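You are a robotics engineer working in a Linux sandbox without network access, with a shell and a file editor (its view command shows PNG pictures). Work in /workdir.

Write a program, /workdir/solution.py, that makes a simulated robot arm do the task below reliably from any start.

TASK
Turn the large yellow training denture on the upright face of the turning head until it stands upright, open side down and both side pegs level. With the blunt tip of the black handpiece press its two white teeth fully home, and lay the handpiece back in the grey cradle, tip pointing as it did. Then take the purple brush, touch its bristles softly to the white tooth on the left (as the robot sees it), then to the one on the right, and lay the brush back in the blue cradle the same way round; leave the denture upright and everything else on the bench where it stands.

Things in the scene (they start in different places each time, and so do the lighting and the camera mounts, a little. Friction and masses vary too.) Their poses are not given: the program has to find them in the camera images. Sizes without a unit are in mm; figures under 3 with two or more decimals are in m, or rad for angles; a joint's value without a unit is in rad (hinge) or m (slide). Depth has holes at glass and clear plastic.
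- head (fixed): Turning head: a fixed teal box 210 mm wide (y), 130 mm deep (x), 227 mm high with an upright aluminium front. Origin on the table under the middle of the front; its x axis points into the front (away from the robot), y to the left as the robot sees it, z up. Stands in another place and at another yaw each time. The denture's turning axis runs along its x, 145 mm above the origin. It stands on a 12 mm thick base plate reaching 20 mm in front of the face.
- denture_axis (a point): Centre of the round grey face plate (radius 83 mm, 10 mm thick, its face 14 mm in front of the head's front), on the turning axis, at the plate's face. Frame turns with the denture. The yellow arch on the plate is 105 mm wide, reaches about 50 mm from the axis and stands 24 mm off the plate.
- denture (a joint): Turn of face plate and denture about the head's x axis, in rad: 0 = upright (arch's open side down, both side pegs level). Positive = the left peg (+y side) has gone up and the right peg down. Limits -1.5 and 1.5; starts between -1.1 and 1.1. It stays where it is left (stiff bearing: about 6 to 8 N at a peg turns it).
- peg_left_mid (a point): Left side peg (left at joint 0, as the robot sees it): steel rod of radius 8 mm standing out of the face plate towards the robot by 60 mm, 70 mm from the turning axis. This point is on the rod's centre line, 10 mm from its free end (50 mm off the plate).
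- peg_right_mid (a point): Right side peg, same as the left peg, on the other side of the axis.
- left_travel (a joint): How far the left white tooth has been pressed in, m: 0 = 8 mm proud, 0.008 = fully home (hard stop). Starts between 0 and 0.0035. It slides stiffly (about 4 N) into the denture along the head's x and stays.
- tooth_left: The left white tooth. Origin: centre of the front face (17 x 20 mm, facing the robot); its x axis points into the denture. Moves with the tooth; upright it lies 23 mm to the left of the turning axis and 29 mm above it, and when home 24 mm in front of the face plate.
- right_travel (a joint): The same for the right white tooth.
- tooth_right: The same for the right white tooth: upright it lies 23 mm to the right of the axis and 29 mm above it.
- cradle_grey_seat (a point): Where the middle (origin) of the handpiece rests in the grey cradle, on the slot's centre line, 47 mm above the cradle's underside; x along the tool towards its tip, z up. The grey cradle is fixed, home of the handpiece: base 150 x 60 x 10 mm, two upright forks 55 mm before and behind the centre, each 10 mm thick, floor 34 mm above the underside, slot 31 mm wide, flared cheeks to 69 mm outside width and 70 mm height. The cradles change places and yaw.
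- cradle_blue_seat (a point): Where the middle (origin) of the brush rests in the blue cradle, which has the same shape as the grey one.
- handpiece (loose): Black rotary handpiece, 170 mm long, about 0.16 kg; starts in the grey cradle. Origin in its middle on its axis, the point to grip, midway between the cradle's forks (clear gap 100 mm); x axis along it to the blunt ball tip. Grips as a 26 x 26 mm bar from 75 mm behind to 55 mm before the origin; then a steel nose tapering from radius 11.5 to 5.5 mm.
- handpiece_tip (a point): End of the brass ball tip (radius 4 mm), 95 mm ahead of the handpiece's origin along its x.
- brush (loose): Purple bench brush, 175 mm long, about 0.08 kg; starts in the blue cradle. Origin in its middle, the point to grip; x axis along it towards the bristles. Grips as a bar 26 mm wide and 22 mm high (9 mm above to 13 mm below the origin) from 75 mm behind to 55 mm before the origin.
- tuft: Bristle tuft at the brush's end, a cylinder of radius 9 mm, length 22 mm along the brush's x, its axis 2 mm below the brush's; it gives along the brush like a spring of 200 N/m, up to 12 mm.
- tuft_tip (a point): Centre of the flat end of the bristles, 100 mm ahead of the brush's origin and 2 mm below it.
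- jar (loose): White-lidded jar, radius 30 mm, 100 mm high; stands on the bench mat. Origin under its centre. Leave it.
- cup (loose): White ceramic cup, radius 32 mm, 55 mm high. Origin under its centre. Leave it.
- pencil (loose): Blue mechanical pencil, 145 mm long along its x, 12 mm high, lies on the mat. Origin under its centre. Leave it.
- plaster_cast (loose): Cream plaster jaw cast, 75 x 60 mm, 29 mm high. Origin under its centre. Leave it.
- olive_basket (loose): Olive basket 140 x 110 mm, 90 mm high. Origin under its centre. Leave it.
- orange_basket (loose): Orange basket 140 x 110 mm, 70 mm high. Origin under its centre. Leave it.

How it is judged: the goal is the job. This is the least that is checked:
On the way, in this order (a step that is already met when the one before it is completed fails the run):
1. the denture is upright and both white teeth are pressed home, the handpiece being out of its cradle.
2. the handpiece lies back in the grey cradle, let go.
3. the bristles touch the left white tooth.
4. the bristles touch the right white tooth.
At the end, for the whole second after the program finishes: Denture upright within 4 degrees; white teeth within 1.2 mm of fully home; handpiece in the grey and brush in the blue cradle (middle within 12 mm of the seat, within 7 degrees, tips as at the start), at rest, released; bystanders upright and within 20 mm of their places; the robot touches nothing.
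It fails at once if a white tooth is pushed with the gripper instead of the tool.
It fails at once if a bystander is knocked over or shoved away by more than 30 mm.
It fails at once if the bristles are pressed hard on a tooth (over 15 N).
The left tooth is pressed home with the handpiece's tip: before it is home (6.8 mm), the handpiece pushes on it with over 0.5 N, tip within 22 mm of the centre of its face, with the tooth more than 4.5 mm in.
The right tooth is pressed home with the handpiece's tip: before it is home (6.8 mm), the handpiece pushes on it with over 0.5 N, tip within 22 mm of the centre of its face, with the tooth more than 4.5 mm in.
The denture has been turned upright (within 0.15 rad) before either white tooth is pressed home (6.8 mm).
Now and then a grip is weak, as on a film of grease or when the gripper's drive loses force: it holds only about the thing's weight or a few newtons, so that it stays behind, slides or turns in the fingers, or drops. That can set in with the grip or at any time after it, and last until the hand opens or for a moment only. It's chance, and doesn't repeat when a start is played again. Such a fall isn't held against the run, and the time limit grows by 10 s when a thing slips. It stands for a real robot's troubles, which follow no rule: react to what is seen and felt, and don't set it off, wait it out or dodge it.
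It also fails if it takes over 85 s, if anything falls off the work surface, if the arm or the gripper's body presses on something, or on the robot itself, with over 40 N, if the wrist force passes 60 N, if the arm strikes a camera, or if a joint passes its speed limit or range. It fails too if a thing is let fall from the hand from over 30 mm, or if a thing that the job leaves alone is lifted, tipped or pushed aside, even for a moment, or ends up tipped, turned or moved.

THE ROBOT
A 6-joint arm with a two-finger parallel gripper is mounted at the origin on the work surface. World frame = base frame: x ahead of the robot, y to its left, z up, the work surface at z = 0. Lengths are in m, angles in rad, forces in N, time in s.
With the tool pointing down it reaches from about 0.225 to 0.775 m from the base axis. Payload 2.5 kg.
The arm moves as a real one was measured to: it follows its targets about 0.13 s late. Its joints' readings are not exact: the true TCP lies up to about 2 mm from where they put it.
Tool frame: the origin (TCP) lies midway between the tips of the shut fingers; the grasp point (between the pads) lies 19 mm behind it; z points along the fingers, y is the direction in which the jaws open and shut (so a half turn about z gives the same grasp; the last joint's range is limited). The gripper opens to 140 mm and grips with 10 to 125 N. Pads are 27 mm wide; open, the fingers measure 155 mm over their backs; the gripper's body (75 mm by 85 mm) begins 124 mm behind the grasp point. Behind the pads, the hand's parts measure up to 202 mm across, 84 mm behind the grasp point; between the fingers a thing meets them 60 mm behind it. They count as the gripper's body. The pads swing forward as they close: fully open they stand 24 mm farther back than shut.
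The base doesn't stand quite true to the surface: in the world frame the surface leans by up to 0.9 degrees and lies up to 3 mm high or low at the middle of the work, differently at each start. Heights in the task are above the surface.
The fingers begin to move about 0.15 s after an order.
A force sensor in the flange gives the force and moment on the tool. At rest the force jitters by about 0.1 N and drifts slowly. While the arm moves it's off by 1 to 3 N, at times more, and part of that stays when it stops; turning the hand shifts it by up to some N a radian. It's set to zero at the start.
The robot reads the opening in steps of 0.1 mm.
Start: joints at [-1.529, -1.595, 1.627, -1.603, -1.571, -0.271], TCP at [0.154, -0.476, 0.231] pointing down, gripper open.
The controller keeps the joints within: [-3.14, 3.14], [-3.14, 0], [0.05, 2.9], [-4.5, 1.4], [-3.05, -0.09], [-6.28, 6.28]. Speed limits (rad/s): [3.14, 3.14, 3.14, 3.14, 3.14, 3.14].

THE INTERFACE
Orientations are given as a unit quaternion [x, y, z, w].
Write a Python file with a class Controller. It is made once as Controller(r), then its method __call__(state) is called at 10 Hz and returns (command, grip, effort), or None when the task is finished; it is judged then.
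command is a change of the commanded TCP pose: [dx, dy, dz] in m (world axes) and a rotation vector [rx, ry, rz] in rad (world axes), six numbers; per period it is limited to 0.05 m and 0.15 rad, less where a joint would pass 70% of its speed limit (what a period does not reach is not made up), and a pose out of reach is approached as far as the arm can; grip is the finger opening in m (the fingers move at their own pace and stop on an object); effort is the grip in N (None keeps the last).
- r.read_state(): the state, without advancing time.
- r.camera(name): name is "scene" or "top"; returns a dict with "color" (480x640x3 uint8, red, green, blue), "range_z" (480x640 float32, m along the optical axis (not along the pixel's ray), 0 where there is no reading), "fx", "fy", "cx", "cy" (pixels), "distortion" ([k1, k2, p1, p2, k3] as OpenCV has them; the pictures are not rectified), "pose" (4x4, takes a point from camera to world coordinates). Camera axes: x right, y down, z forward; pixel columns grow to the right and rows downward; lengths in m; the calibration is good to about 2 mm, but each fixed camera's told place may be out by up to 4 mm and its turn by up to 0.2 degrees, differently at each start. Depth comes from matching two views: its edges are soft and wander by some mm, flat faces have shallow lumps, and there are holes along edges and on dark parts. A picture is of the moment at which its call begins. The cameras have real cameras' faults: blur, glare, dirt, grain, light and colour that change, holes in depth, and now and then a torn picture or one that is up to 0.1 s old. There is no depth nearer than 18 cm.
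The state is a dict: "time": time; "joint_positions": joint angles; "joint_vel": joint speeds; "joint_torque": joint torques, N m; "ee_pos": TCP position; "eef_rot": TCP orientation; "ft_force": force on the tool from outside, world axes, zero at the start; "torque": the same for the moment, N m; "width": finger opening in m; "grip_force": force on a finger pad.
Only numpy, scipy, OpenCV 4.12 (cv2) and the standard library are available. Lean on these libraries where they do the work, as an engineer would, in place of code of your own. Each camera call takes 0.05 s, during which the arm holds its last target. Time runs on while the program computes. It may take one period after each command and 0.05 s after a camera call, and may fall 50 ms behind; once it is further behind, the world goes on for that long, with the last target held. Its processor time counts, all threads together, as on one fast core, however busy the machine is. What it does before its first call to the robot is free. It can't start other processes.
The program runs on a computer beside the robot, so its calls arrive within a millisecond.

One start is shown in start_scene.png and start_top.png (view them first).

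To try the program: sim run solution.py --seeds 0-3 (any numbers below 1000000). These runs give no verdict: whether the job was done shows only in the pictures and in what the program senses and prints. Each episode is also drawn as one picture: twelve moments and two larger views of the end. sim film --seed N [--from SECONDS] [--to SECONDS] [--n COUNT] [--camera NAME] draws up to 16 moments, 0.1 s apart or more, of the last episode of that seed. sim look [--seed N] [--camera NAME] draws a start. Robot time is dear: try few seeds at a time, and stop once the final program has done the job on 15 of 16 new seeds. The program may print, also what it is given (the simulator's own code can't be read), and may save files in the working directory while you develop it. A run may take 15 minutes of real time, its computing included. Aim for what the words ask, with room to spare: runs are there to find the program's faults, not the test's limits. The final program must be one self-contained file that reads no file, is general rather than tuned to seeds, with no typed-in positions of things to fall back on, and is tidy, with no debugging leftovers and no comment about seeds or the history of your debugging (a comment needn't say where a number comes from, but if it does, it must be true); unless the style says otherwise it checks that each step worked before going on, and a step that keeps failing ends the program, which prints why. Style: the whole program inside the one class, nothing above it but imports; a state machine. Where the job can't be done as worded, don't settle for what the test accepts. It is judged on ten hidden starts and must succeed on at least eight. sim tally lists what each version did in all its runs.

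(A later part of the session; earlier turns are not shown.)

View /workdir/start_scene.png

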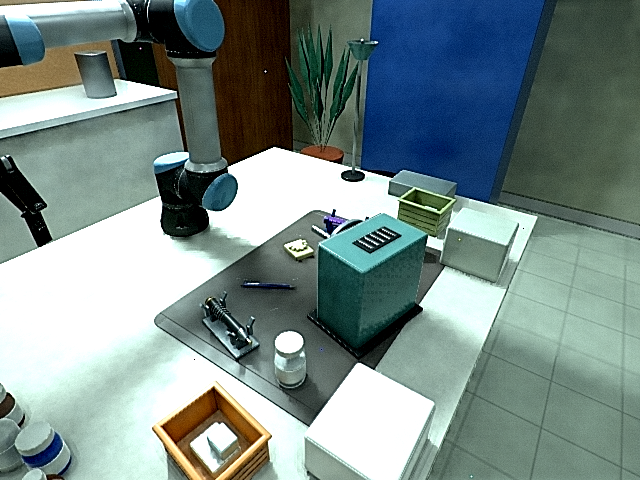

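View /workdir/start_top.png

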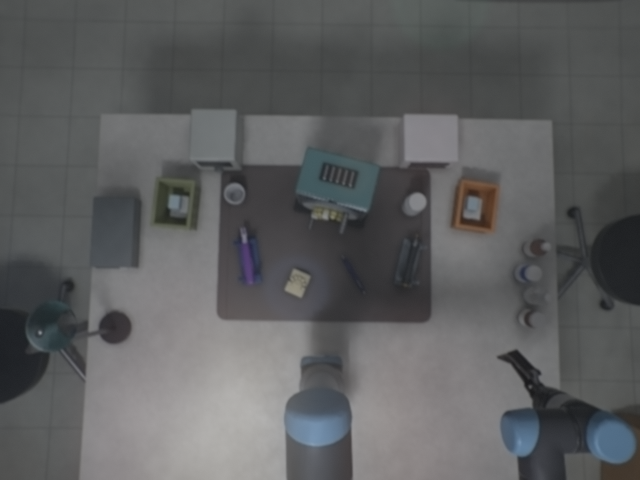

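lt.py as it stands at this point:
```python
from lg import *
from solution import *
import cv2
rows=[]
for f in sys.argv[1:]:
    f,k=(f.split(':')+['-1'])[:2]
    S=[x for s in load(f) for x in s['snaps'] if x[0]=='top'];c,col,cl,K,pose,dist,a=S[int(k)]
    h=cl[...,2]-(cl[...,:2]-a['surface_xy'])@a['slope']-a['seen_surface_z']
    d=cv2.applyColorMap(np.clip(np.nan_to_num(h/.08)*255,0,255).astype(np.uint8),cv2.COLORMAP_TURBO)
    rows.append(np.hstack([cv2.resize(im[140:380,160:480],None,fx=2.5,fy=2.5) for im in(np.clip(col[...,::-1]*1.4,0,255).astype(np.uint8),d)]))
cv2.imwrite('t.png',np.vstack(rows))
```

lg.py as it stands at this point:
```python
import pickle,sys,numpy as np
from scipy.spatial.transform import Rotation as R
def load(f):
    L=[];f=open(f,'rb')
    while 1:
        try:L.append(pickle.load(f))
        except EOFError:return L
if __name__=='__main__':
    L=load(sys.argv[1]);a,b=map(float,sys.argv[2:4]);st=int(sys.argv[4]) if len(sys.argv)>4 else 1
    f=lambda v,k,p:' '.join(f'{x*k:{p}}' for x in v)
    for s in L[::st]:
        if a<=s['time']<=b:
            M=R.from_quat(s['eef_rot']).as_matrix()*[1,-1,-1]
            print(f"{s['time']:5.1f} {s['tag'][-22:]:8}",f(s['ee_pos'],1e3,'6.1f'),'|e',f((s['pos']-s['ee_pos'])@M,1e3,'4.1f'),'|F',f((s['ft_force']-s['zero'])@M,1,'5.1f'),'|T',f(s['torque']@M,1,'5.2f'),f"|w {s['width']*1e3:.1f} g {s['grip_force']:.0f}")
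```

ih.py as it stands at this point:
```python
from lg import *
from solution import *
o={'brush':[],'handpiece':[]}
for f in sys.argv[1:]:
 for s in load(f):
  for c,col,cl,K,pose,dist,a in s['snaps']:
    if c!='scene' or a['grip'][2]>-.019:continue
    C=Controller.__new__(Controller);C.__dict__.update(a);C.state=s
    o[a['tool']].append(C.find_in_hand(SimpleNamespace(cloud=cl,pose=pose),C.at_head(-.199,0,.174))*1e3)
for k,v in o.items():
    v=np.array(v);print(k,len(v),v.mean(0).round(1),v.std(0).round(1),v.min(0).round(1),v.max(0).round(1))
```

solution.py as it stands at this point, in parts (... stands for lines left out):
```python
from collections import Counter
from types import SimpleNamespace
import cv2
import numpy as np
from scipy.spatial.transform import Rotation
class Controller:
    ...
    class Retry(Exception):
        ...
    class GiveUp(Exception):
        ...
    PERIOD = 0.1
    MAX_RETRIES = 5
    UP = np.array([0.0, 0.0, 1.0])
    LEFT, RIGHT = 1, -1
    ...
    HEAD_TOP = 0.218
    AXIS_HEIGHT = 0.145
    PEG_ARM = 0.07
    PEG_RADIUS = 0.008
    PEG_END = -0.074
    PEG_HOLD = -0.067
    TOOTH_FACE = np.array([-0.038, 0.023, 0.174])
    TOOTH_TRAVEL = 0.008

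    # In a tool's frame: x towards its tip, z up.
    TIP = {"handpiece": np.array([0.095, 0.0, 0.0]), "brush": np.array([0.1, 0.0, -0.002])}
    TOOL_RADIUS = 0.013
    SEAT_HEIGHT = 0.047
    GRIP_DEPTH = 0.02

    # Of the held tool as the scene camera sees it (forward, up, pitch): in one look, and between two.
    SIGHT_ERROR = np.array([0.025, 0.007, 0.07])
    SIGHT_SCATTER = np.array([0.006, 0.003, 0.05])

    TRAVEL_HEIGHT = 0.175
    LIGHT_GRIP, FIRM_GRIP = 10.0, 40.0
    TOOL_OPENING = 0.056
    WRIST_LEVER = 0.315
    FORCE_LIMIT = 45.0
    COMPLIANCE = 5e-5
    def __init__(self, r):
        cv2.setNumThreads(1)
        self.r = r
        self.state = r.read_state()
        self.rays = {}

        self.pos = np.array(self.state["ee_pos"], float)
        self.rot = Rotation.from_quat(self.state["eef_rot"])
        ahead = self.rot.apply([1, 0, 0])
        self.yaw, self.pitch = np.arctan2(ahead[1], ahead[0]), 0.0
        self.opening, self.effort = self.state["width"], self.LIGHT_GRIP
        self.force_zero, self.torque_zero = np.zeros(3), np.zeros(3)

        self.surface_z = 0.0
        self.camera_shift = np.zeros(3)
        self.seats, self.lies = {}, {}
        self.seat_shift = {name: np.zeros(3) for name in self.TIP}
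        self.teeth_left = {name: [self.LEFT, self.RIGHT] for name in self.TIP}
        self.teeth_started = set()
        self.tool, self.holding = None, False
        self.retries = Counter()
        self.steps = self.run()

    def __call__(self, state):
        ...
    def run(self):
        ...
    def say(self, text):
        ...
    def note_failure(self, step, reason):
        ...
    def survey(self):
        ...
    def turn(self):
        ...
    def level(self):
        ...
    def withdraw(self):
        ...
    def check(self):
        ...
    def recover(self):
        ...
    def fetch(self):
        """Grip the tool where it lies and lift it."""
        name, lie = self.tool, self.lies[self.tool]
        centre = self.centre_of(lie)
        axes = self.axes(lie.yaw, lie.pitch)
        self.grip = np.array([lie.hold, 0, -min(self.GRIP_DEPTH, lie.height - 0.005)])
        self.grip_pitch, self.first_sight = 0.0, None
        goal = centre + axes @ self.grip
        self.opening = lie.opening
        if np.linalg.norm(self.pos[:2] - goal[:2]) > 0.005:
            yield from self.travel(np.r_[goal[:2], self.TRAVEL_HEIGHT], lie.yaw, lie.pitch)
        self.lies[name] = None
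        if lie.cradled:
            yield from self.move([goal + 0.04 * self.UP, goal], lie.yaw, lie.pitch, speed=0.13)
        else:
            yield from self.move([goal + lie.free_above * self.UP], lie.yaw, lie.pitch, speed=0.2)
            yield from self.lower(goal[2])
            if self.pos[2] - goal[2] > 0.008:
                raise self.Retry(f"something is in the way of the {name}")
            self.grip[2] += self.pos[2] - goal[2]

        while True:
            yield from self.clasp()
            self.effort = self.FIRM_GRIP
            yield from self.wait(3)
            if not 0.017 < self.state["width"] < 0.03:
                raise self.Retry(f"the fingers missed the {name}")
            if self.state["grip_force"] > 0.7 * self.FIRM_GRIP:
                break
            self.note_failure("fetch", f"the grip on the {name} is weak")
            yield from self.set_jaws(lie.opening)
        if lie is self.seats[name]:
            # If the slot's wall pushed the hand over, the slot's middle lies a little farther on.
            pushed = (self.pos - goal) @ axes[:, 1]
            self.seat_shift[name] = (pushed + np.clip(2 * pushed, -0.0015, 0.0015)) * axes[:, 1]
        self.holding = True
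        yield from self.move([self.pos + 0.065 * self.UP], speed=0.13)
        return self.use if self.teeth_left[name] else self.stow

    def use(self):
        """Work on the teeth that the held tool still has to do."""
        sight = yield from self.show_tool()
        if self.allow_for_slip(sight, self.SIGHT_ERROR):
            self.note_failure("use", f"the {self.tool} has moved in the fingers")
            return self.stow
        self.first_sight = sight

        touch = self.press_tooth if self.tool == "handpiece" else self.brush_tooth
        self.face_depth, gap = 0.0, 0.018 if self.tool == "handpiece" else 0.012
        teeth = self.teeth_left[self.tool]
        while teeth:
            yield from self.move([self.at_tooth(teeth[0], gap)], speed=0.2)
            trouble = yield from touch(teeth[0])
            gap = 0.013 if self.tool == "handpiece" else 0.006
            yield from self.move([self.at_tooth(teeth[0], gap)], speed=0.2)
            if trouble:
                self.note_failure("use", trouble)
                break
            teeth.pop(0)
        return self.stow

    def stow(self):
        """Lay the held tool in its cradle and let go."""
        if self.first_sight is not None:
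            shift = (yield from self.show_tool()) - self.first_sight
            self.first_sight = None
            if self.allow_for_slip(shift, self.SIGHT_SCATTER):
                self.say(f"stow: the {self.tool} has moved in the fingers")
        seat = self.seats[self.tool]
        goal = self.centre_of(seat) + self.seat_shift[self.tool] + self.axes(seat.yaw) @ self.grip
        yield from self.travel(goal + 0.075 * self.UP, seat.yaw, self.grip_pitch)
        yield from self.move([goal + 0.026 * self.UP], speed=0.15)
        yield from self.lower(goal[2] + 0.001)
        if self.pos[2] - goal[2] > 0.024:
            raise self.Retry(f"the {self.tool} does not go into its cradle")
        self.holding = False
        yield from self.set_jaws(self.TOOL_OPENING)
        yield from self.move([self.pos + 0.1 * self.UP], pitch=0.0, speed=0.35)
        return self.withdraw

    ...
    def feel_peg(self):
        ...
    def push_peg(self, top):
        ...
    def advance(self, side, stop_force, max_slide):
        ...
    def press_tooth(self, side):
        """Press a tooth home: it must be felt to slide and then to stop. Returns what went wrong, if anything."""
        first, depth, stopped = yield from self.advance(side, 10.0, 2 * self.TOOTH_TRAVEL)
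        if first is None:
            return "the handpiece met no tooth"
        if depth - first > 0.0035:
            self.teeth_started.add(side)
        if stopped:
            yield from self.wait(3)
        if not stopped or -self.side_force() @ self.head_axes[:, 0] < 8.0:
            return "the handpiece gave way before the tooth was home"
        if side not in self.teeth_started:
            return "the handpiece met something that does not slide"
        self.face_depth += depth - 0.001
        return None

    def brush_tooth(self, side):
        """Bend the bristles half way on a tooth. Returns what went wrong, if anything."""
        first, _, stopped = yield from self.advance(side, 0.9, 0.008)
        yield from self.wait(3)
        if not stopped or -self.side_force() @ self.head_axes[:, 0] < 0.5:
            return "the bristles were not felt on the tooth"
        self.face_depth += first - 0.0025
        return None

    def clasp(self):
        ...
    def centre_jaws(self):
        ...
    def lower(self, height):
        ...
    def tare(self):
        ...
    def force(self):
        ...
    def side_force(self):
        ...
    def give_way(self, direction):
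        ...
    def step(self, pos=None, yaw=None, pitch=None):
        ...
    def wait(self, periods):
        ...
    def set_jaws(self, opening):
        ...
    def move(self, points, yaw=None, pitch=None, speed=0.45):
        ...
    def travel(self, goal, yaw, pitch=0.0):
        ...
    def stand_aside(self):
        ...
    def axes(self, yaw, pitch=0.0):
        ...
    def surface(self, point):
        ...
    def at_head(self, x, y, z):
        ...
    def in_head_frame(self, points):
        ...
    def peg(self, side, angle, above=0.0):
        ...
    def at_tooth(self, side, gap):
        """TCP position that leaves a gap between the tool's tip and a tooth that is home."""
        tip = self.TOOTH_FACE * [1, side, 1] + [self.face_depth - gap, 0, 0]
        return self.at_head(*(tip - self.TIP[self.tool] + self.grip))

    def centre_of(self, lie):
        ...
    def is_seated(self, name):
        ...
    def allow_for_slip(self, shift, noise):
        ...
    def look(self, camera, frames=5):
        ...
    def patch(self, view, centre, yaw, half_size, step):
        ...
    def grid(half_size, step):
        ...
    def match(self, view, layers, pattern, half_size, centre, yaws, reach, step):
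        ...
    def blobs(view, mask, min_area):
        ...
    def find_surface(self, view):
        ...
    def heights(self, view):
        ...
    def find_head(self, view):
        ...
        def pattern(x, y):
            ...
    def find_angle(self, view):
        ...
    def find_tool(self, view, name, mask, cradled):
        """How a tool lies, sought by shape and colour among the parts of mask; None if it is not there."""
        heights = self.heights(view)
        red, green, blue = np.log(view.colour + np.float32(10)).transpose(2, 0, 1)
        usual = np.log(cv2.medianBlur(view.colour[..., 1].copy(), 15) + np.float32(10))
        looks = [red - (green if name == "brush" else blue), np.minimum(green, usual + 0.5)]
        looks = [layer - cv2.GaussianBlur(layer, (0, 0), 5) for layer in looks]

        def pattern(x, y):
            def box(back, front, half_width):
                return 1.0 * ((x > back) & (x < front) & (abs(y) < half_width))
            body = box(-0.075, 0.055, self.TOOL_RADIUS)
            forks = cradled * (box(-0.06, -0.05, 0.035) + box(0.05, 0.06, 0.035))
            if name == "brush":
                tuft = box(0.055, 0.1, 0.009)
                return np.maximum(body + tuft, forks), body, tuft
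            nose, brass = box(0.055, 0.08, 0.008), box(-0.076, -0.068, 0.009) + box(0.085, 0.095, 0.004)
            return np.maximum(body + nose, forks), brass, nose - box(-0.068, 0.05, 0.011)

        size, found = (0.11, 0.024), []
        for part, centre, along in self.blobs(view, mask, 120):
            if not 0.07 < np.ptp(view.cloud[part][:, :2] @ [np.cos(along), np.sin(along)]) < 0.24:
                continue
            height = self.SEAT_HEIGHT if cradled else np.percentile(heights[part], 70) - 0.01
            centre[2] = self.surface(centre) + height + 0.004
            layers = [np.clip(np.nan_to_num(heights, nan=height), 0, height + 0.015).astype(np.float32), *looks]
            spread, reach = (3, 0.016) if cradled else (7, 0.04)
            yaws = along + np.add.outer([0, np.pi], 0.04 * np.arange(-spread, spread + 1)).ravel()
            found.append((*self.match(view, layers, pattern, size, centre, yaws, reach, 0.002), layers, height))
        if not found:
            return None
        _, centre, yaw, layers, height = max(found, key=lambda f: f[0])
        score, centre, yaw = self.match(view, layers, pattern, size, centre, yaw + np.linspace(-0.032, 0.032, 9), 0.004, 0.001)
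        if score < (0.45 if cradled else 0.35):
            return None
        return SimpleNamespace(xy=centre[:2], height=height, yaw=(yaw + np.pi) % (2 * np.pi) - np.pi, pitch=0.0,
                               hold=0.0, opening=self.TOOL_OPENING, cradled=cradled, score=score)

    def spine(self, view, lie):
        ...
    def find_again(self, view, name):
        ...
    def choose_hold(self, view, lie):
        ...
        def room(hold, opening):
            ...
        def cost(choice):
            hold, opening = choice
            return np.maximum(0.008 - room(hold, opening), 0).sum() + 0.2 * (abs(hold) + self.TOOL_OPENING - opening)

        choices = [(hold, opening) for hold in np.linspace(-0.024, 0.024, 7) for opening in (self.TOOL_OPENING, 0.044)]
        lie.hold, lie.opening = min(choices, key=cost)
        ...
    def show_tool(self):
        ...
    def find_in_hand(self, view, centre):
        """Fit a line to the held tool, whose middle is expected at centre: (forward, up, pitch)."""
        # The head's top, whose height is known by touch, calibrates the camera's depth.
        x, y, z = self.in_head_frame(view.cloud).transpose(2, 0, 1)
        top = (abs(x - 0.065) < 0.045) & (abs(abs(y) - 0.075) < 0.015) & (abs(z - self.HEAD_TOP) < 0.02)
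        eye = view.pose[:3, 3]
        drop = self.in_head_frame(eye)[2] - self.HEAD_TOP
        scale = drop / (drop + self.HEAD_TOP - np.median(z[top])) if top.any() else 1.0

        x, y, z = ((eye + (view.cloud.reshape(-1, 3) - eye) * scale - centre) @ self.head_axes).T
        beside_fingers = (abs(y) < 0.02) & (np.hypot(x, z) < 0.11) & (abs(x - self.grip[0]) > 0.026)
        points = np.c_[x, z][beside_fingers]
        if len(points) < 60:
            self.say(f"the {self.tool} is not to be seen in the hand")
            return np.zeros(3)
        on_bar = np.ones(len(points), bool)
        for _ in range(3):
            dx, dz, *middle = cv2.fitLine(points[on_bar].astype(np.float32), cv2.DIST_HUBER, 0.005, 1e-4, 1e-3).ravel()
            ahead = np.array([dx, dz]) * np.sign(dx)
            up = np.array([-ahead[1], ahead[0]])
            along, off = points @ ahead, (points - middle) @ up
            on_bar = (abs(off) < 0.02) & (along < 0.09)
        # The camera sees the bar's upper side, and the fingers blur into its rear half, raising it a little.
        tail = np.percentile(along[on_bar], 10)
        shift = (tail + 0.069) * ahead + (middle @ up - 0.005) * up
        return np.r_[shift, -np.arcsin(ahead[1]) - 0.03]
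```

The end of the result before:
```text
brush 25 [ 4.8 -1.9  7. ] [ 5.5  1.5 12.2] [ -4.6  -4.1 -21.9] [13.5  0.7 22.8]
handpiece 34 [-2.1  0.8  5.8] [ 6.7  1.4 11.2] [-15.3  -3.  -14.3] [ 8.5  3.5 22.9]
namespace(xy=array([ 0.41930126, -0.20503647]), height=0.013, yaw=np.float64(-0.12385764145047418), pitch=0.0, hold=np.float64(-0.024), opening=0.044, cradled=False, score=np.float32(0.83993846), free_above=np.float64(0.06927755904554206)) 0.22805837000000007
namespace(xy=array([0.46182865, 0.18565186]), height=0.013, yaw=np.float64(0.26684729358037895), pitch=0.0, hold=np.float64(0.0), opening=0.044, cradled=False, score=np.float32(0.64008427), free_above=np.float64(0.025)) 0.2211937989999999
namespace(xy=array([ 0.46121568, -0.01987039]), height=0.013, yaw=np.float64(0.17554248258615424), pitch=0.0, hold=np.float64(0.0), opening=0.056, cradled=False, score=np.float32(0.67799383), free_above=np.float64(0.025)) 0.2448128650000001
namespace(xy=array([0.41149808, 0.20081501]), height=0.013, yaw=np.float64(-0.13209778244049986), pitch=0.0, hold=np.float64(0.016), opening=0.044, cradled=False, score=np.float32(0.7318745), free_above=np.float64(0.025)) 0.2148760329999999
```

```bash
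cd /workdir; sed -i 's/-np.arcsin(ahead\[1\]) - 0.03\]/-np.arcsin(ahead[1]) - 0.036]/' solution.py; sed -i 's/g.uniform(0.0,0.24)/g.uniform(0.0,0.22)/; s/int(s.head\[1\]\*1e3+500)\/\/6+SALT/int(s.head[1]*1e3+500)\/\/6+SALT*int(s.head[0]*100)/' drop.txt; (cat solution.py wrap.txt; echo SALT=0; cat drop.txt) > devd.py; sim run devd.py --seeds 24 | grep -vE "angle|adv|show";  (cat solution.py wrap.txt; echo SALT=7; cat drop.txt) > devd.py; sim run devd.py --seeds 26-29 | grep -vE "angle|adv|show"
```

```text
seed 24: ran (71.9 s, 1.15 s of it while the program computed)
  peaks (forces smoothed over 0.04 s; joint_speed as a share of its limit): {'wrist_N': 21.22, 'joint_speed': 0.37}
  printed:
    LOG /workdir/logs/1799227680_17626.pkl
    PLAN ('brush', np.int64(1), 0.18805334876382945)
    20.2 s, fetch: the grip on the handpiece is weak
      lower 0.0 [-0.1, -0.5] seat_shift 4.0 g 41
      again handpiece [-0.7, 1.9] [37.9, 47.0, 0.0, 0.0, 56.0] True 0.49 spine [48.3, 45.1]
    42.4 s, fetch: the grip on the brush is weak
    DROP 54.275 [0.42425246 0.08970366 0.12652656]
      grip? 54.5 0.0 32.9
    54.8 s, stow: the brush slipped out of the fingers
      again brush [-44.4, -71.6] [12.3, 13.0, 0.0, 24.0, 56.0] False 0.75 spine [13.6, -3.2]
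    56.9 s, stow: the brush does not lie right in its cradle
      lower 0.0 [0.0, 0.0] seat_shift 0.1 g 0
      lower 0.0 [-0.0, -0.0] seat_shift 0.1 g 39
      again brush [1.0, -0.9] [18.3, 47.0, 0.0, 0.0, 56.0] True 0.73 spine [46.7, 11.5]
    Done.
seed 24 drawn, picture: /workdir/pics/film_32_24.png
1 run
seed 26: ran (67.78 s, 1.23 s of it while the program computed)
  peaks (forces smoothed over 0.04 s; joint_speed as a share of its limit): {'wrist_N': 20.13, 'joint_speed': 0.42}
  printed:
    LOG /workdir/logs/1799227746_20056.pkl
    PLAN ('handpiece', np.int64(0), 0.2095228516022142)
    DROP 20.5833 [0.42683866 0.03204148 0.12389932]
      grip? 20.8 0.0 32.9
    21.1 s, use: the handpiece slipped out of the fingers
      again handpiece [-11.3, -409.9] [72.3, 13.0, 0.0, 8.0, 56.0] False 0.67 spine [13.4, 38.0]
      lower 0.0 [-0.0, -0.0] seat_shift 3.2 g 0
      lower 0.0 [0.0, 0.0] seat_shift 3.2 g 39
      again handpiece [1.2, -0.7] [-1.2, 47.0, 0.0, 0.0, 56.0] True 0.68 spine [48.9, 41.2]
      grip? 52.2 9.4 25.6
      lower 7.3 [-0.0, -0.1] seat_shift -0.1 g 47
      again brush [-0.8, -1.6] [4.4, 47.0, 0.0, 0.0, 56.0] True 0.82 spine [44.7, 31.7]
    Done.
seed 27: ran (53.38 s, 0.88 s of it while the program computed)
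  peaks (forces smoothed over 0.04 s; joint_speed as a share of its limit): {'wrist_N': 21.43, 'joint_speed': 0.36}
  printed:
    LOG /workdir/logs/1799227746_20057.pkl
    PLAN ('brush', np.int64(1), 0.1040478573105406)
      lower 0.0 [-0.0, -0.0] seat_shift -0.1 g 40
      again handpiece [-1.0, -1.0] [6.4, 47.0, 0.0, 0.0, 56.0] True 0.65 spine [49.1, -12.3]
    DROP 48.975 [0.46975251 0.18902651 0.10626635]
      grip? 49.2 0.0 32.9
    49.5 s, stow: the brush slipped out of the fingers
      again brush [1.4, 0.5] [26.1, 47.0, 0.0, 0.0, 56.0] True 0.79 spine [48.1, 51.2]
    Done.
seed 28: ran (60.51 s, 1.96 s of it while the program computed)
  peaks (forces smoothed over 0.04 s; joint_speed as a share of its limit): {'wrist_N': 25.49, 'joint_speed': 0.44}
  printed:
    LOG /workdir/logs/1799227746_20059.pkl
    PLAN ('handpiece', np.int64(0), 0.09587779315928717)
    DROP 20.1333 [ 0.42996847 -0.13995841  0.09319895]
      grip? 20.3 0.0 32.9
    20.6 s, use: the handpiece slipped out of the fingers
      again handpiece [-49.9, 277.1] [-623.7, 13.0, 0.0, 24.0, 44.0] False 0.59 spine [15.0, 0.8]
      lower 14.7 [-0.0, -0.1] seat_shift -3.4 g 5
    27.9 s, fetch: something is in the way of the handpiece
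      again handpiece [-50.0, 277.2] [-616.9, 13.0, 0.0, 24.0, 44.0] False 0.59 spine [15.0, 26.4]
      lower 14.7 [-0.0, -0.0] seat_shift -3.4 g 5
    35.8 s, fetch: something is in the way of the handpiece
      again handpiece [-49.9, 276.3] [-619.3, 13.0, 0.0, 24.0, 44.0] False 0.59 spine [15.3, 23.8]
      lower 14.7 [-0.0, -0.1] seat_shift -3.4 g 5
    43.6 s, fetch: something is in the way of the handpiece
      again handpiece [-50.7, 277.1] [-622.2, 13.0, 0.0, 24.0, 44.0] False 0.59 spine [15.7, 19.2]
      lower 14.7 [-0.0, -0.0] seat_shift -3.4 g 5
    51.4 s, fetch: something is in the way of the handpiece
      again handpiece [-50.4, 277.1] [-618.7, 13.0, 0.0, 24.0, 44.0] False 0.59 spine [15.5, 12.2]
      lower 14.7 [-0.0, -0.0] seat_shift -3.4 g 5
    59.2 s, fetch: something is in the way of the handpiece
    Giving up: fetch keeps failing (something is in the way of the handpiece).
seed 29: ran (55.46 s, 0.86 s of it while the program computed)
  peaks (forces smoothed over 0.04 s; joint_speed as a share of its limit): {'wrist_N': 20.85, 'joint_speed': 0.47}
  printed:
    LOG /workdir/logs/1799227746_20062.pkl
    PLAN ('handpiece', np.int64(1), 0.0986397309022017)
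    17.4 s, fetch: the grip on the handpiece is weak
    DROP 30.575 [ 0.41300864 -0.18447837  0.10629707]
      grip? 30.8 0.0 32.9
    31.1 s, stow: the handpiece slipped out of the fingers
      again handpiece [-1.0, -0.9] [31.7, 47.0, 0.0, 0.0, 56.0] True 0.53 spine [49.5, -14.9]
      lower 0.0 [-0.0, 0.0] seat_shift 0.1 g 39
      again brush [0.2, -1.0] [6.1, 47.0, 0.0, 0.0, 56.0] True 0.77 spine [46.3, 4.3]
    Done.
seed 26 drawn, picture: /workdir/pics/film_36_26.png
seed 27 drawn, picture: /workdir/pics/film_36_27.png
seed 28 drawn, picture: /workdir/pics/film_36_28.png
seed 29 drawn, picture: /workdir/pics/film_36_29.png
4 run
```

```bash
cd /workdir; python3 lt.py $(ls logs/*20059.pkl):2 $(ls logs/*17626.pkl):2; python3 lg.py logs/*17626.pkl 16.5 22 2; python3 lg.py logs/*20056.pkl 51.8 53;python3 lg.py logs/*20056.pkl 0 99 | grep stow/lower | tail -14 | head -5; python3 ih.py logs/*20056.pkl
```

View /workdir/t.png

```text
 16.7 fetch/move  467.9 -246.0  115.7 |e -0.3 -0.2 -23.3 |F  -0.8   0.3   1.2 |T -0.04  0.01  0.05 |w 56.0 g 0
 16.9 fetch/move  468.0 -245.9   94.2 |e -0.3 -0.2 -26.8 |F   1.1  -0.5  -0.3 |T -0.04  0.01  0.03 |w 56.0 g 0
 17.1 fetch/move  468.0 -245.8   69.4 |e -0.3 -0.3 -27.0 |F   0.0  -0.1   0.2 |T -0.03  0.01  0.04 |w 56.0 g 0
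 17.3 fetch/move  468.0 -245.7   44.6 |e -0.2 -0.3 -19.3 |F  -0.8  -0.3   0.1 |T -0.03  0.02  0.04 |w 56.0 g 0
 17.5 fetch/clasp/tare/wait  467.8 -245.6   27.4 |e  0.1 -0.1 -3.7 |F   0.1   0.2   0.1 |T -0.04  0.02  0.04 |w 56.0 g 0
 17.7 fetch/clasp/tare/wait  467.9 -245.6   23.8 |e  0.0 -0.0 -0.1 |F   0.1   0.1   0.2 |T -0.03  0.01  0.04 |w 56.0 g 0
 17.9 fetch/clasp  467.9 -245.7   23.6 |e -0.0 -0.0 -0.0 |F  -0.1  -0.3  -0.2 |T -0.03  0.01  0.03 |w 56.0 g 0
 18.1 fetch/clasp  467.9 -245.7   23.6 |e -0.0  0.0 -0.0 |F  -0.0   0.2  -0.2 |T -0.03 -0.00  0.03 |w 37.2 g 0
 18.3 fetch/clasp  468.0 -245.5   23.7 |e -0.1 -0.1 -0.1 |F  -0.6   2.1   1.4 |T  0.55  0.09 -0.12 |w 26.8 g 9
 18.5 fetch/clasp/centre  468.0 -245.2   23.6 |e -0.0 -0.1  0.1 |F   0.0   3.4   0.4 |T  1.02 -0.01 -0.18 |w 26.7 g 8
 18.7 fetch/clasp/centre  468.1 -244.8   23.5 |e  0.0 -0.1  0.1 |F   0.4   3.3   0.0 |T  1.00  0.02 -0.17 |w 26.5 g 8
 18.9 fetch/clasp/centre  468.1 -244.5   23.5 |e  0.0 -0.1  0.1 |F   0.5   3.2   0.4 |T  0.97  0.02 -0.16 |w 26.4 g 8
 19.1 fetch/clasp/centre  468.2 -244.2   23.6 |e  0.0 -0.1  0.1 |F   0.4   2.9  -0.0 |T  0.95  0.02 -0.16 |w 26.2 g 8
 19.3 fetch/clasp/centre  468.2 -243.9   23.6 |e  0.0 -0.1  0.1 |F   0.5   3.0   0.2 |T  0.92  0.02 -0.16 |w 26.1 g 8
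 19.5 fetch/clasp/centre  468.3 -243.6   23.6 |e  0.0 -0.1  0.1 |F   0.3   2.7   0.4 |T  0.89  0.03 -0.15 |w 26.1 g 8
 19.7 fetch/clasp/centre  468.4 -243.3   23.6 |e  0.0 -0.1  0.1 |F   0.6   2.2   0.1 |T  0.83  0.03 -0.13 |w 25.9 g 8
 19.9 fetch/wait  468.3 -243.2   23.6 |e  0.1 -0.1  0.1 |F   0.5   0.6  -0.6 |T  0.32 -0.03 -0.14 |w 25.9 g 8
 20.1 fetch/wait  468.4 -243.2   23.6 |e  0.0 -0.1  0.1 |F   0.1   0.2  -0.6 |T  0.18 -0.02 -0.13 |w 25.9 g 8
 20.3 fetch/set_ja/wait  468.3 -243.2   23.6 |e  0.0 -0.1  0.1 |F   0.5  -0.2  -0.5 |T  0.17 -0.03 -0.13 |w 25.9 g 8
 20.5 fetch/set_ja/wait  468.4 -243.3   23.7 |e -0.0 -0.0  0.0 |F   0.4  -0.5   0.1 |T -0.03  0.00  0.04 |w 55.7 g 0
 20.7 fetch/clasp/tare/wait  468.4 -243.3   23.7 |e -0.0 -0.0  0.0 |F   0.3  -0.6   0.1 |T -0.04 -0.00  0.04 |w 56.0 g 0
 20.9 fetch/clasp  468.4 -243.3   23.7 |e -0.0 -0.0 -0.0 |F   0.0   0.0   0.0 |T -0.03  0.00  0.04 |w 56.0 g 0
 21.1 fetch/clasp  468.4 -243.3   23.7 |e -0.0 -0.0 -0.0 |F   0.1  -0.3   0.0 |T -0.04 -0.01  0.05 |w 47.2 g 0
 21.3 fetch/clasp  468.4 -243.3   23.7 |e  0.0  0.0  0.0 |F  -0.2  -0.2  -0.1 |T -0.03  0.01  0.04 |w 27.3 g 0
 21.5 fetch/clasp/centre  468.4 -243.2   23.7 |e -0.0 -0.0 -0.1 |F  -0.1   0.9   1.6 |T  0.32  0.14 -0.13 |w 25.8 g 11
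 21.7 fetch/wait  468.4 -243.2   23.7 |e -0.0  0.0 -0.1 |F  -0.2   0.2   1.2 |T  0.12  0.09 -0.12 |w 25.8 g 11
 21.9 fetch/wait  468.5 -243.2   23.9 |e -0.1 -0.0 -0.2 |F  -0.6   0.9   3.1 |T  0.29  0.14 -0.32 |w 24.7 g 42
 51.9 w_t/show_t/travel/move  435.2  -79.5  143.4 |e -1.7 27.0  8.7 |F  -1.3   0.4  -1.1 |T  0.22 -0.01  0.00 |w 24.7 g 39
 52.0 use/show_t/show_t/wait  432.8  -62.3  149.0 |e -0.6  9.7  3.0 |F  -0.6   0.6  -2.1 |T  0.26 -0.02 -0.02 |w 24.7 g 39
 52.1 use/show_t/show_t/wait  431.7  -54.9  151.3 |e -0.2  2.3  0.7 |F  -0.6   1.7  -1.1 |T  0.17  0.00 -0.02 |w 24.7 g 39
 52.2 use/move  431.4  -53.1  151.9 |e  2.2  1.5  0.3 |F  -0.6   0.2  -1.4 |T  0.05 -0.00 -0.01 |w 25.6 g 9
 52.4 use/move  431.6  -52.4  151.9 |e 10.1  4.7  0.5 |F  -0.8  -0.3  -1.5 |T -0.00  0.03 -0.00 |w 24.3 g 46
 52.5 use/move  434.1  -50.9  152.0 |e 21.5 10.1  1.0 |F  -1.3  -0.1  -1.8 |T -0.02  0.10 -0.02 |w 24.3 g 46
 52.6 use/move  441.2  -46.7  152.5 |e 28.1 13.3  1.1 |F  -1.6  -0.1  -1.3 |T -0.04  0.12 -0.03 |w 24.3 g 46
 52.7 use/move  452.8  -39.9  153.0 |e 24.1 11.5  0.9 |F  -1.8  -0.3  -0.5 |T -0.00  0.03 -0.02 |w 24.3 g 46
 52.8 use/move  464.8  -32.6  153.5 |e 13.6  6.5  0.5 |F   0.4   0.6  -0.6 |T  0.06 -0.09 -0.02 |w 24.3 g 46
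 52.9 dvanc/advanc/tare/wait  472.9  -27.5  153.7 |e  5.0  2.4  0.3 |F   0.1  -0.6  -1.5 |T  0.08 -0.13 -0.02 |w 24.3 g 46
 62.6 stow/lower/lower  460.9 -277.6   38.8 |e  0.0 -0.0 -2.5 |F   0.7   0.1   0.5 |T  0.02  0.01 -0.03 |w 24.3 g 47
 62.7 stow/lower/lower  460.9 -277.6   37.6 |e  0.0 -0.1 -2.5 |F  -0.5   0.2   0.7 |T  0.01  0.03 -0.02 |w 24.3 g 47
 62.8 stow/lower/lower  460.9 -277.6   36.4 |e  0.1 -0.0 -2.5 |F   0.3   0.1   0.4 |T  0.01  0.03 -0.03 |w 24.3 g 47
 62.9 stow/lower/lower  460.9 -277.6   35.2 |e  0.1 -0.0 -2.5 |F  -0.1   1.3   0.7 |T  0.03  0.03 -0.03 |w 24.3 g 47
 63.0 stow/lower/lower  461.2 -277.9   34.4 |e -0.3  0.3 -0.4 |F  -0.7   1.1   8.5 |T  0.17  0.08 -0.00 |w 24.3 g 47
brush 2 [14.9 -3.8 53.7] [ 1.2  0.7 18.9] [13.7 -4.5 34.8] [16.1 -3.1 72.6]
/workdir/ih.py:11: RuntimeWarning: Mean of empty slice.
  v=np.array(v);print(k,len(v),v.mean(0).round(1),v.std(0).round(1),v.min(0).round(1),v.max(0).round(1))
numpy/_core/_methods.py:144: RuntimeWarning: invalid value encountered in scalar divide
  ret = ret.dtype.type(ret / rcount)
numpy/_core/_methods.py:222: RuntimeWarning: Degrees of freedom <= 0 for slice
  ret = _var(a, axis=axis, dtype=dtype, out=out, ddof=ddof,
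numpy/_core/_methods.py:180: RuntimeWarning: invalid value encountered in divide
  arrmean = um.true_divide(arrmean, div, out=arrmean,
numpy/_core/_methods.py:214: RuntimeWarning: invalid value encountered in scalar divide
  ret = ret.dtype.type(ret / rcount)
Traceback (most recent call last):
  File "/workdir/ih.py", line 11, in <module>
    v=np.array(v);print(k,len(v),v.mean(0).round(1),v.std(0).round(1),v.min(0).round(1),v.max(0).round(1))
                                                                      ~~~~~^^^
ValueError: zero-size array to reduction operation minimum which has no identity
```

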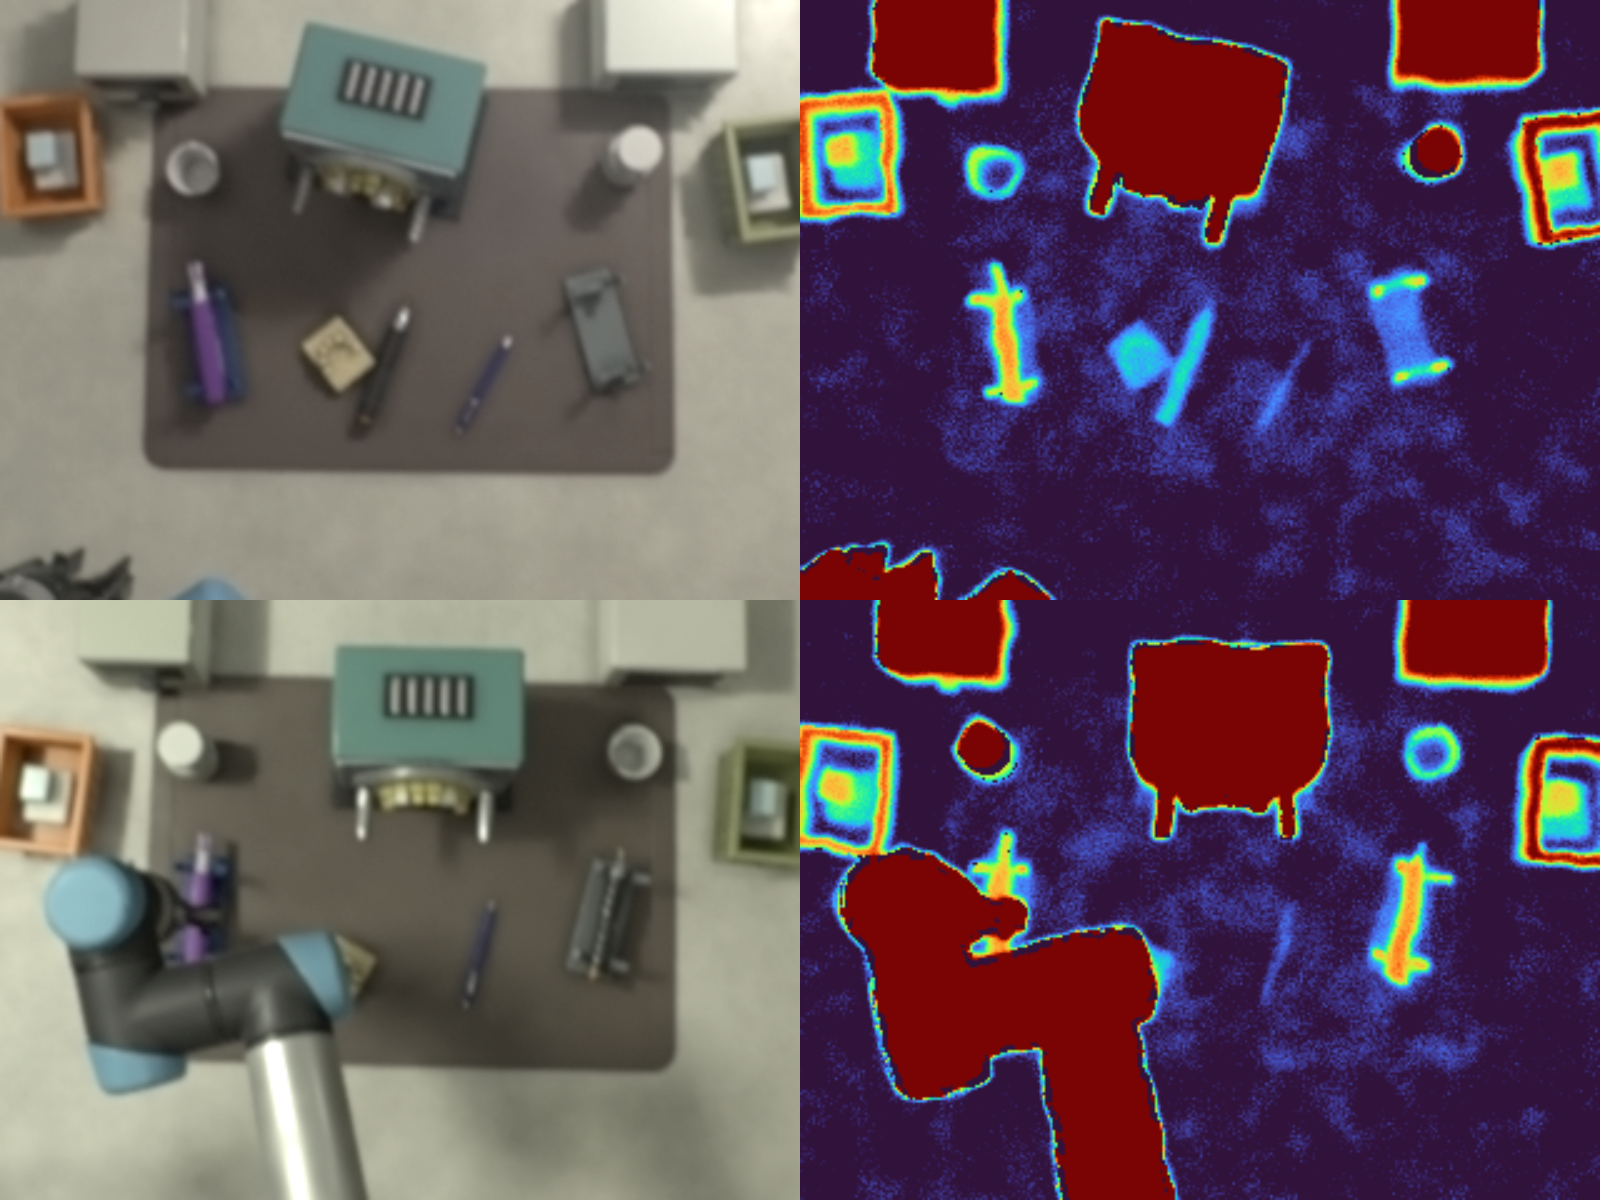

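```bash
cd /workdir; python3 - <<'E'
s=open('solution.py').read()
def rep(a,b,n=1):
    global s
    assert s.count(a)==n,(s.count(a),a)
    s=s.replace(a,b)
rep('''            return np.maximum(0.008 - room(hold, opening), 0).sum() + 0.2 * (abs(hold) + self.TOOL_OPENING - opening)

        choices = [(hold, opening) for hold in np.linspace(-0.024, 0.024, 7) for opening in (self.TOOL_OPENING, 0.044)]
''','''            crowding = np.maximum(0.008 - room(hold, opening), 0).sum()
            awkward = 0.2 * (abs(hold) + self.TOOL_OPENING - opening) + 0.05 * (abs(hold) > self.MAX_HOLD)
            return crowding + awkward + sum(abs(hold - blocked) < 0.01 for blocked in self.blocked_holds)

        choices = [(hold, opening) for hold in 0.008 * np.arange(-5, 6) for opening in (self.TOOL_OPENING, 0.044)]
''')
rep('''    GRIP_DEPTH = 0.02
''','''    GRIP_DEPTH = 0.02
    MAX_HOLD = 0.025  # farther from the cradle's middle than this, the fingers come too near a fork
''')
rep('''                raise self.Retry(f"something is in the way''','''                self.blocked_holds.append(lie.hold)
                raise self.Retry(f"something is in the way''')
rep('''        self.holding = True
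''','''        self.holding, self.blocked_holds = True, []
''')
rep('''        self.tool, self.holding = None, False
''','''        self.tool, self.holding, self.blocked_holds = None, False, []
''')
rep("return self.use if self.teeth_left[name] else self.stow","return self.use if self.teeth_left[name] and abs(lie.hold) < self.MAX_HOLD else self.stow")
rep('''        goal = self.centre_of(seat) + self.seat_shift[self.tool] + self.axes(seat.yaw) @ self.grip
''','''        hand = [np.clip(self.grip[0], -self.MAX_HOLD, self.MAX_HOLD), 0, self.grip[2]]
        goal = self.centre_of(seat) + self.seat_shift[self.tool] + self.axes(seat.yaw) @ hand
''')
rep("score < (0.45 if cradled else 0.35)","score < 0.38")
rep('''        self.face_depth, gap = 0.0, 0.018 if self.tool == "handpiece" else 0.012
        teeth = self.teeth_left[self.tool]
        while teeth:
            yield from self.move([self.at_tooth(teeth[0], gap)], speed=0.2)
            trouble = yield from touch(teeth[0])
            gap = 0.013 if self.tool == "handpiece" else 0.006
            yield from self.move([self.at_tooth(teeth[0], gap)], speed=0.2)
''','''        # The gap to the tooth is wide at first, and narrow once the tooth's depth has been felt.
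        gap, felt_gap = (0.018, 0.013) if self.tool == "handpiece" else (0.012, 0.006)
        self.aim = np.array([0, 0, sight[2] * self.TIP[self.tool][0] - sight[1]])
        teeth = self.teeth_left[self.tool]
        while teeth:
            yield from self.move([self.at_tooth(teeth[0], gap)], speed=0.2)
            trouble = yield from touch(teeth[0])
            gap = felt_gap
            yield from self.move([self.at_tooth(teeth[0], gap)], speed=0.2)
''')
rep("self.face_depth += ","self.aim[0] += ",2)
rep("+ [self.face_depth - gap, 0, 0]","+ self.aim - [gap, 0, 0]")
rep("(middle @ up - 0.005) * up",'(middle @ up - (0.003 if self.tool == "brush" else 0.005)) * up')
rep("cradled=cradled, score=score)","cradled=cradled)")
open('solution.py','w').write(s)
w=open('wrap.txt').read().replace("round(float(l.score),2),","")
open('wrap.txt','w').write(w)
E
(cat solution.py wrap.txt; echo SALT=7; cat drop.txt) > devd.py; sim run devd.py --seeds 28,30,31,32 | grep -vE "angle|adv"
```

```text
seed 28: ran (80.32 s, 1.42 s of it while the program computed)
  peaks (forces smoothed over 0.04 s; joint_speed as a share of its limit): {'wrist_N': 21.37, 'joint_speed': 0.44}
  printed:
    LOG /workdir/logs/1799227859_30305.pkl
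    PLAN ('handpiece', np.int64(0), 0.09587779315928717)
    DROP 20.1833 [ 0.42997182 -0.13996081  0.09320019]
      grip? 20.4 0.0 32.9
    20.7 s, use: the handpiece slipped out of the fingers
      again handpiece [-51.1, 276.5] [-618.0, 13.0, 0.0, 40.0, 44.0] False spine [15.4, -2.8]
      lower 0.0 [-0.0, -0.1] seat_shift -3.4 g 0
      lower 0.0 [0.0, -0.0] seat_shift -3.4 g 39
      again handpiece [-9.4, -0.5] [-6.1, 47.0, 0.0, 0.0, 56.0] True spine [49.1, 18.7]
      show handpiece [-0.4, -0.5, 32.4]
      show handpiece [0.7, -0.4, 15.3]
      lower 0.0 [-0.0, 0.0] seat_shift -3.4 g 39
      again handpiece [-2.2, 1.3] [8.5, 47.0, 0.0, 0.0, 56.0] True spine [50.2, -8.2]
      show brush [13.3, -0.2, -7.3]
      show brush [13.7, -0.8, -4.5]
      lower 0.0 [0.0, -0.0] seat_shift -3.4 g 39
      again brush [-0.5, -0.4] [25.9, 47.0, 0.0, 0.0, 56.0] True spine [46.7, -28.8]
    Done.
seed 30: ran (68.73 s, 1.13 s of it while the program computed)
  peaks (forces smoothed over 0.04 s; joint_speed as a share of its limit): {'wrist_N': 22.96, 'joint_speed': 0.57}
  printed:
    LOG /workdir/logs/1799227859_30304.pkl
    PLAN ('brush', np.int64(0), 0.20802253887364588)
      show handpiece [8.0, 2.0, 3.9]
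      show handpiece [8.4, 2.5, 2.0]
      lower 0.0 [-0.0, -0.1] seat_shift 3.7 g 40
      again handpiece [0.6, -1.4] [0.8, 47.0, 0.0, 0.0, 56.0] True spine [49.6, -40.5]
    DROP 42.075 [ 0.42078943 -0.04235546  0.14301565]
      grip? 42.3 0.0 32.9
    42.4 s, the brush is not to be seen in the hand
      show brush [0.0, 0.0, 0.0]
    42.6 s, use: the brush slipped out of the fingers
      again brush [-52.1, 227.3] [-580.7, 13.0, 0.0, 0.0, 44.0] False spine [16.2, 37.9]
      lower 0.0 [-0.0, -0.1] seat_shift -0.0 g 0
      grip? 51.5 32.0 20.7
      show brush [13.5, 3.4, 8.5]
      grip? 53.6 31.9 20.7
      grip? 55.7 31.9 20.7
      grip? 57.8 31.9 20.7
      grip? 59.9 31.9 20.7
      show brush [14.1, 3.8, 6.6]
      grip? 61.9 31.9 20.7
      grip? 64.0 31.9 20.7
      lower 0.0 [-0.0, 0.0] seat_shift -0.0 g 32
      again brush [1.1, -1.2] [6.3, 47.0, 0.0, 0.0, 56.0] True spine [50.9, 4.9]
    Done.
seed 31: ran (55.83 s, 1.02 s of it while the program computed)
  peaks (forces smoothed over 0.04 s; joint_speed as a share of its limit): {'wrist_N': 19.14, 'joint_speed': 0.46}
  printed:
    LOG /workdir/logs/1799227859_30307.pkl
    PLAN ('handpiece', np.int64(1), 0.030621445784424786)
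      show handpiece [-12.5, 2.2, 28.1]
      show handpiece [-12.0, 2.5, 25.0]
    DROP 30.4083 [ 0.47299769 -0.2480216   0.10121211]
      grip? 30.6 0.0 32.9
    30.9 s, stow: the handpiece slipped out of the fingers
      again handpiece [6.2, 1.0] [-4.0, 47.0, 0.0, 0.0, 56.0] True spine [48.9, 42.2]
      show brush [-2.7, 0.1, 23.5]
      show brush [-3.1, 1.2, 20.0]
      lower 0.0 [0.0, -0.0] seat_shift 3.2 g 39
      again brush [1.4, 0.5] [-4.3, 47.0, 0.0, 0.0, 56.0] True spine [46.7, 49.2]
    Done.
seed 32: ran (78.11 s, 1.26 s of it while the program computed)
  peaks (forces smoothed over 0.04 s; joint_speed as a share of its limit): {'wrist_N': 21.77, 'joint_speed': 0.37}
  printed:
    LOG /workdir/logs/1799227859_30308.pkl
    PLAN ('brush', np.int64(0), 0.003108963651476995)
      show handpiece [-0.3, 2.0, -16.7]
      show handpiece [-1.5, 2.3, -22.6]
      lower 0.0 [-0.0, 0.1] seat_shift 0.1 g 40
      again handpiece [-1.7, -0.3] [8.7, 47.0, 0.0, 0.0, 56.0] True spine [50.5, -33.4]
    DROP 39.0833 [ 0.47125489 -0.26117635  0.08870804]
      grip? 39.3 0.0 32.9
    39.6 s, use: the brush slipped out of the fingers
      again brush [-8.4, -2.5] [-32.7, 47.0, 0.0, 0.0, 56.0] True spine [48.6, 21.1]
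      show brush [5.1, 1.1, 74.2]
    48.3 s, use: the brush has moved in the fingers
      lower 0.0 [0.0, -0.0] seat_shift 0.0 g 44
      again brush [2.1, 0.8] [21.7, 47.0, 0.0, 0.0, 56.0] True spine [50.4, -21.1]
      show brush [2.0, 2.9, 2.1]
      show brush [3.9, 3.0, 8.8]
      lower 0.0 [0.0, -0.0] seat_shift 0.0 g 40
      again brush [0.4, 1.1] [-0.6, 47.0, 0.0, 0.0, 56.0] True spine [49.7, -10.1]
    Done.
seed 28 drawn, picture: /workdir/pics/film_40_28.png
seed 30 drawn, picture: /workdir/pics/film_40_30.png
seed 31 drawn, picture: /workdir/pics/film_40_31.png
seed 32 drawn, picture: /workdir/pics/film_40_32.png
4 run
```

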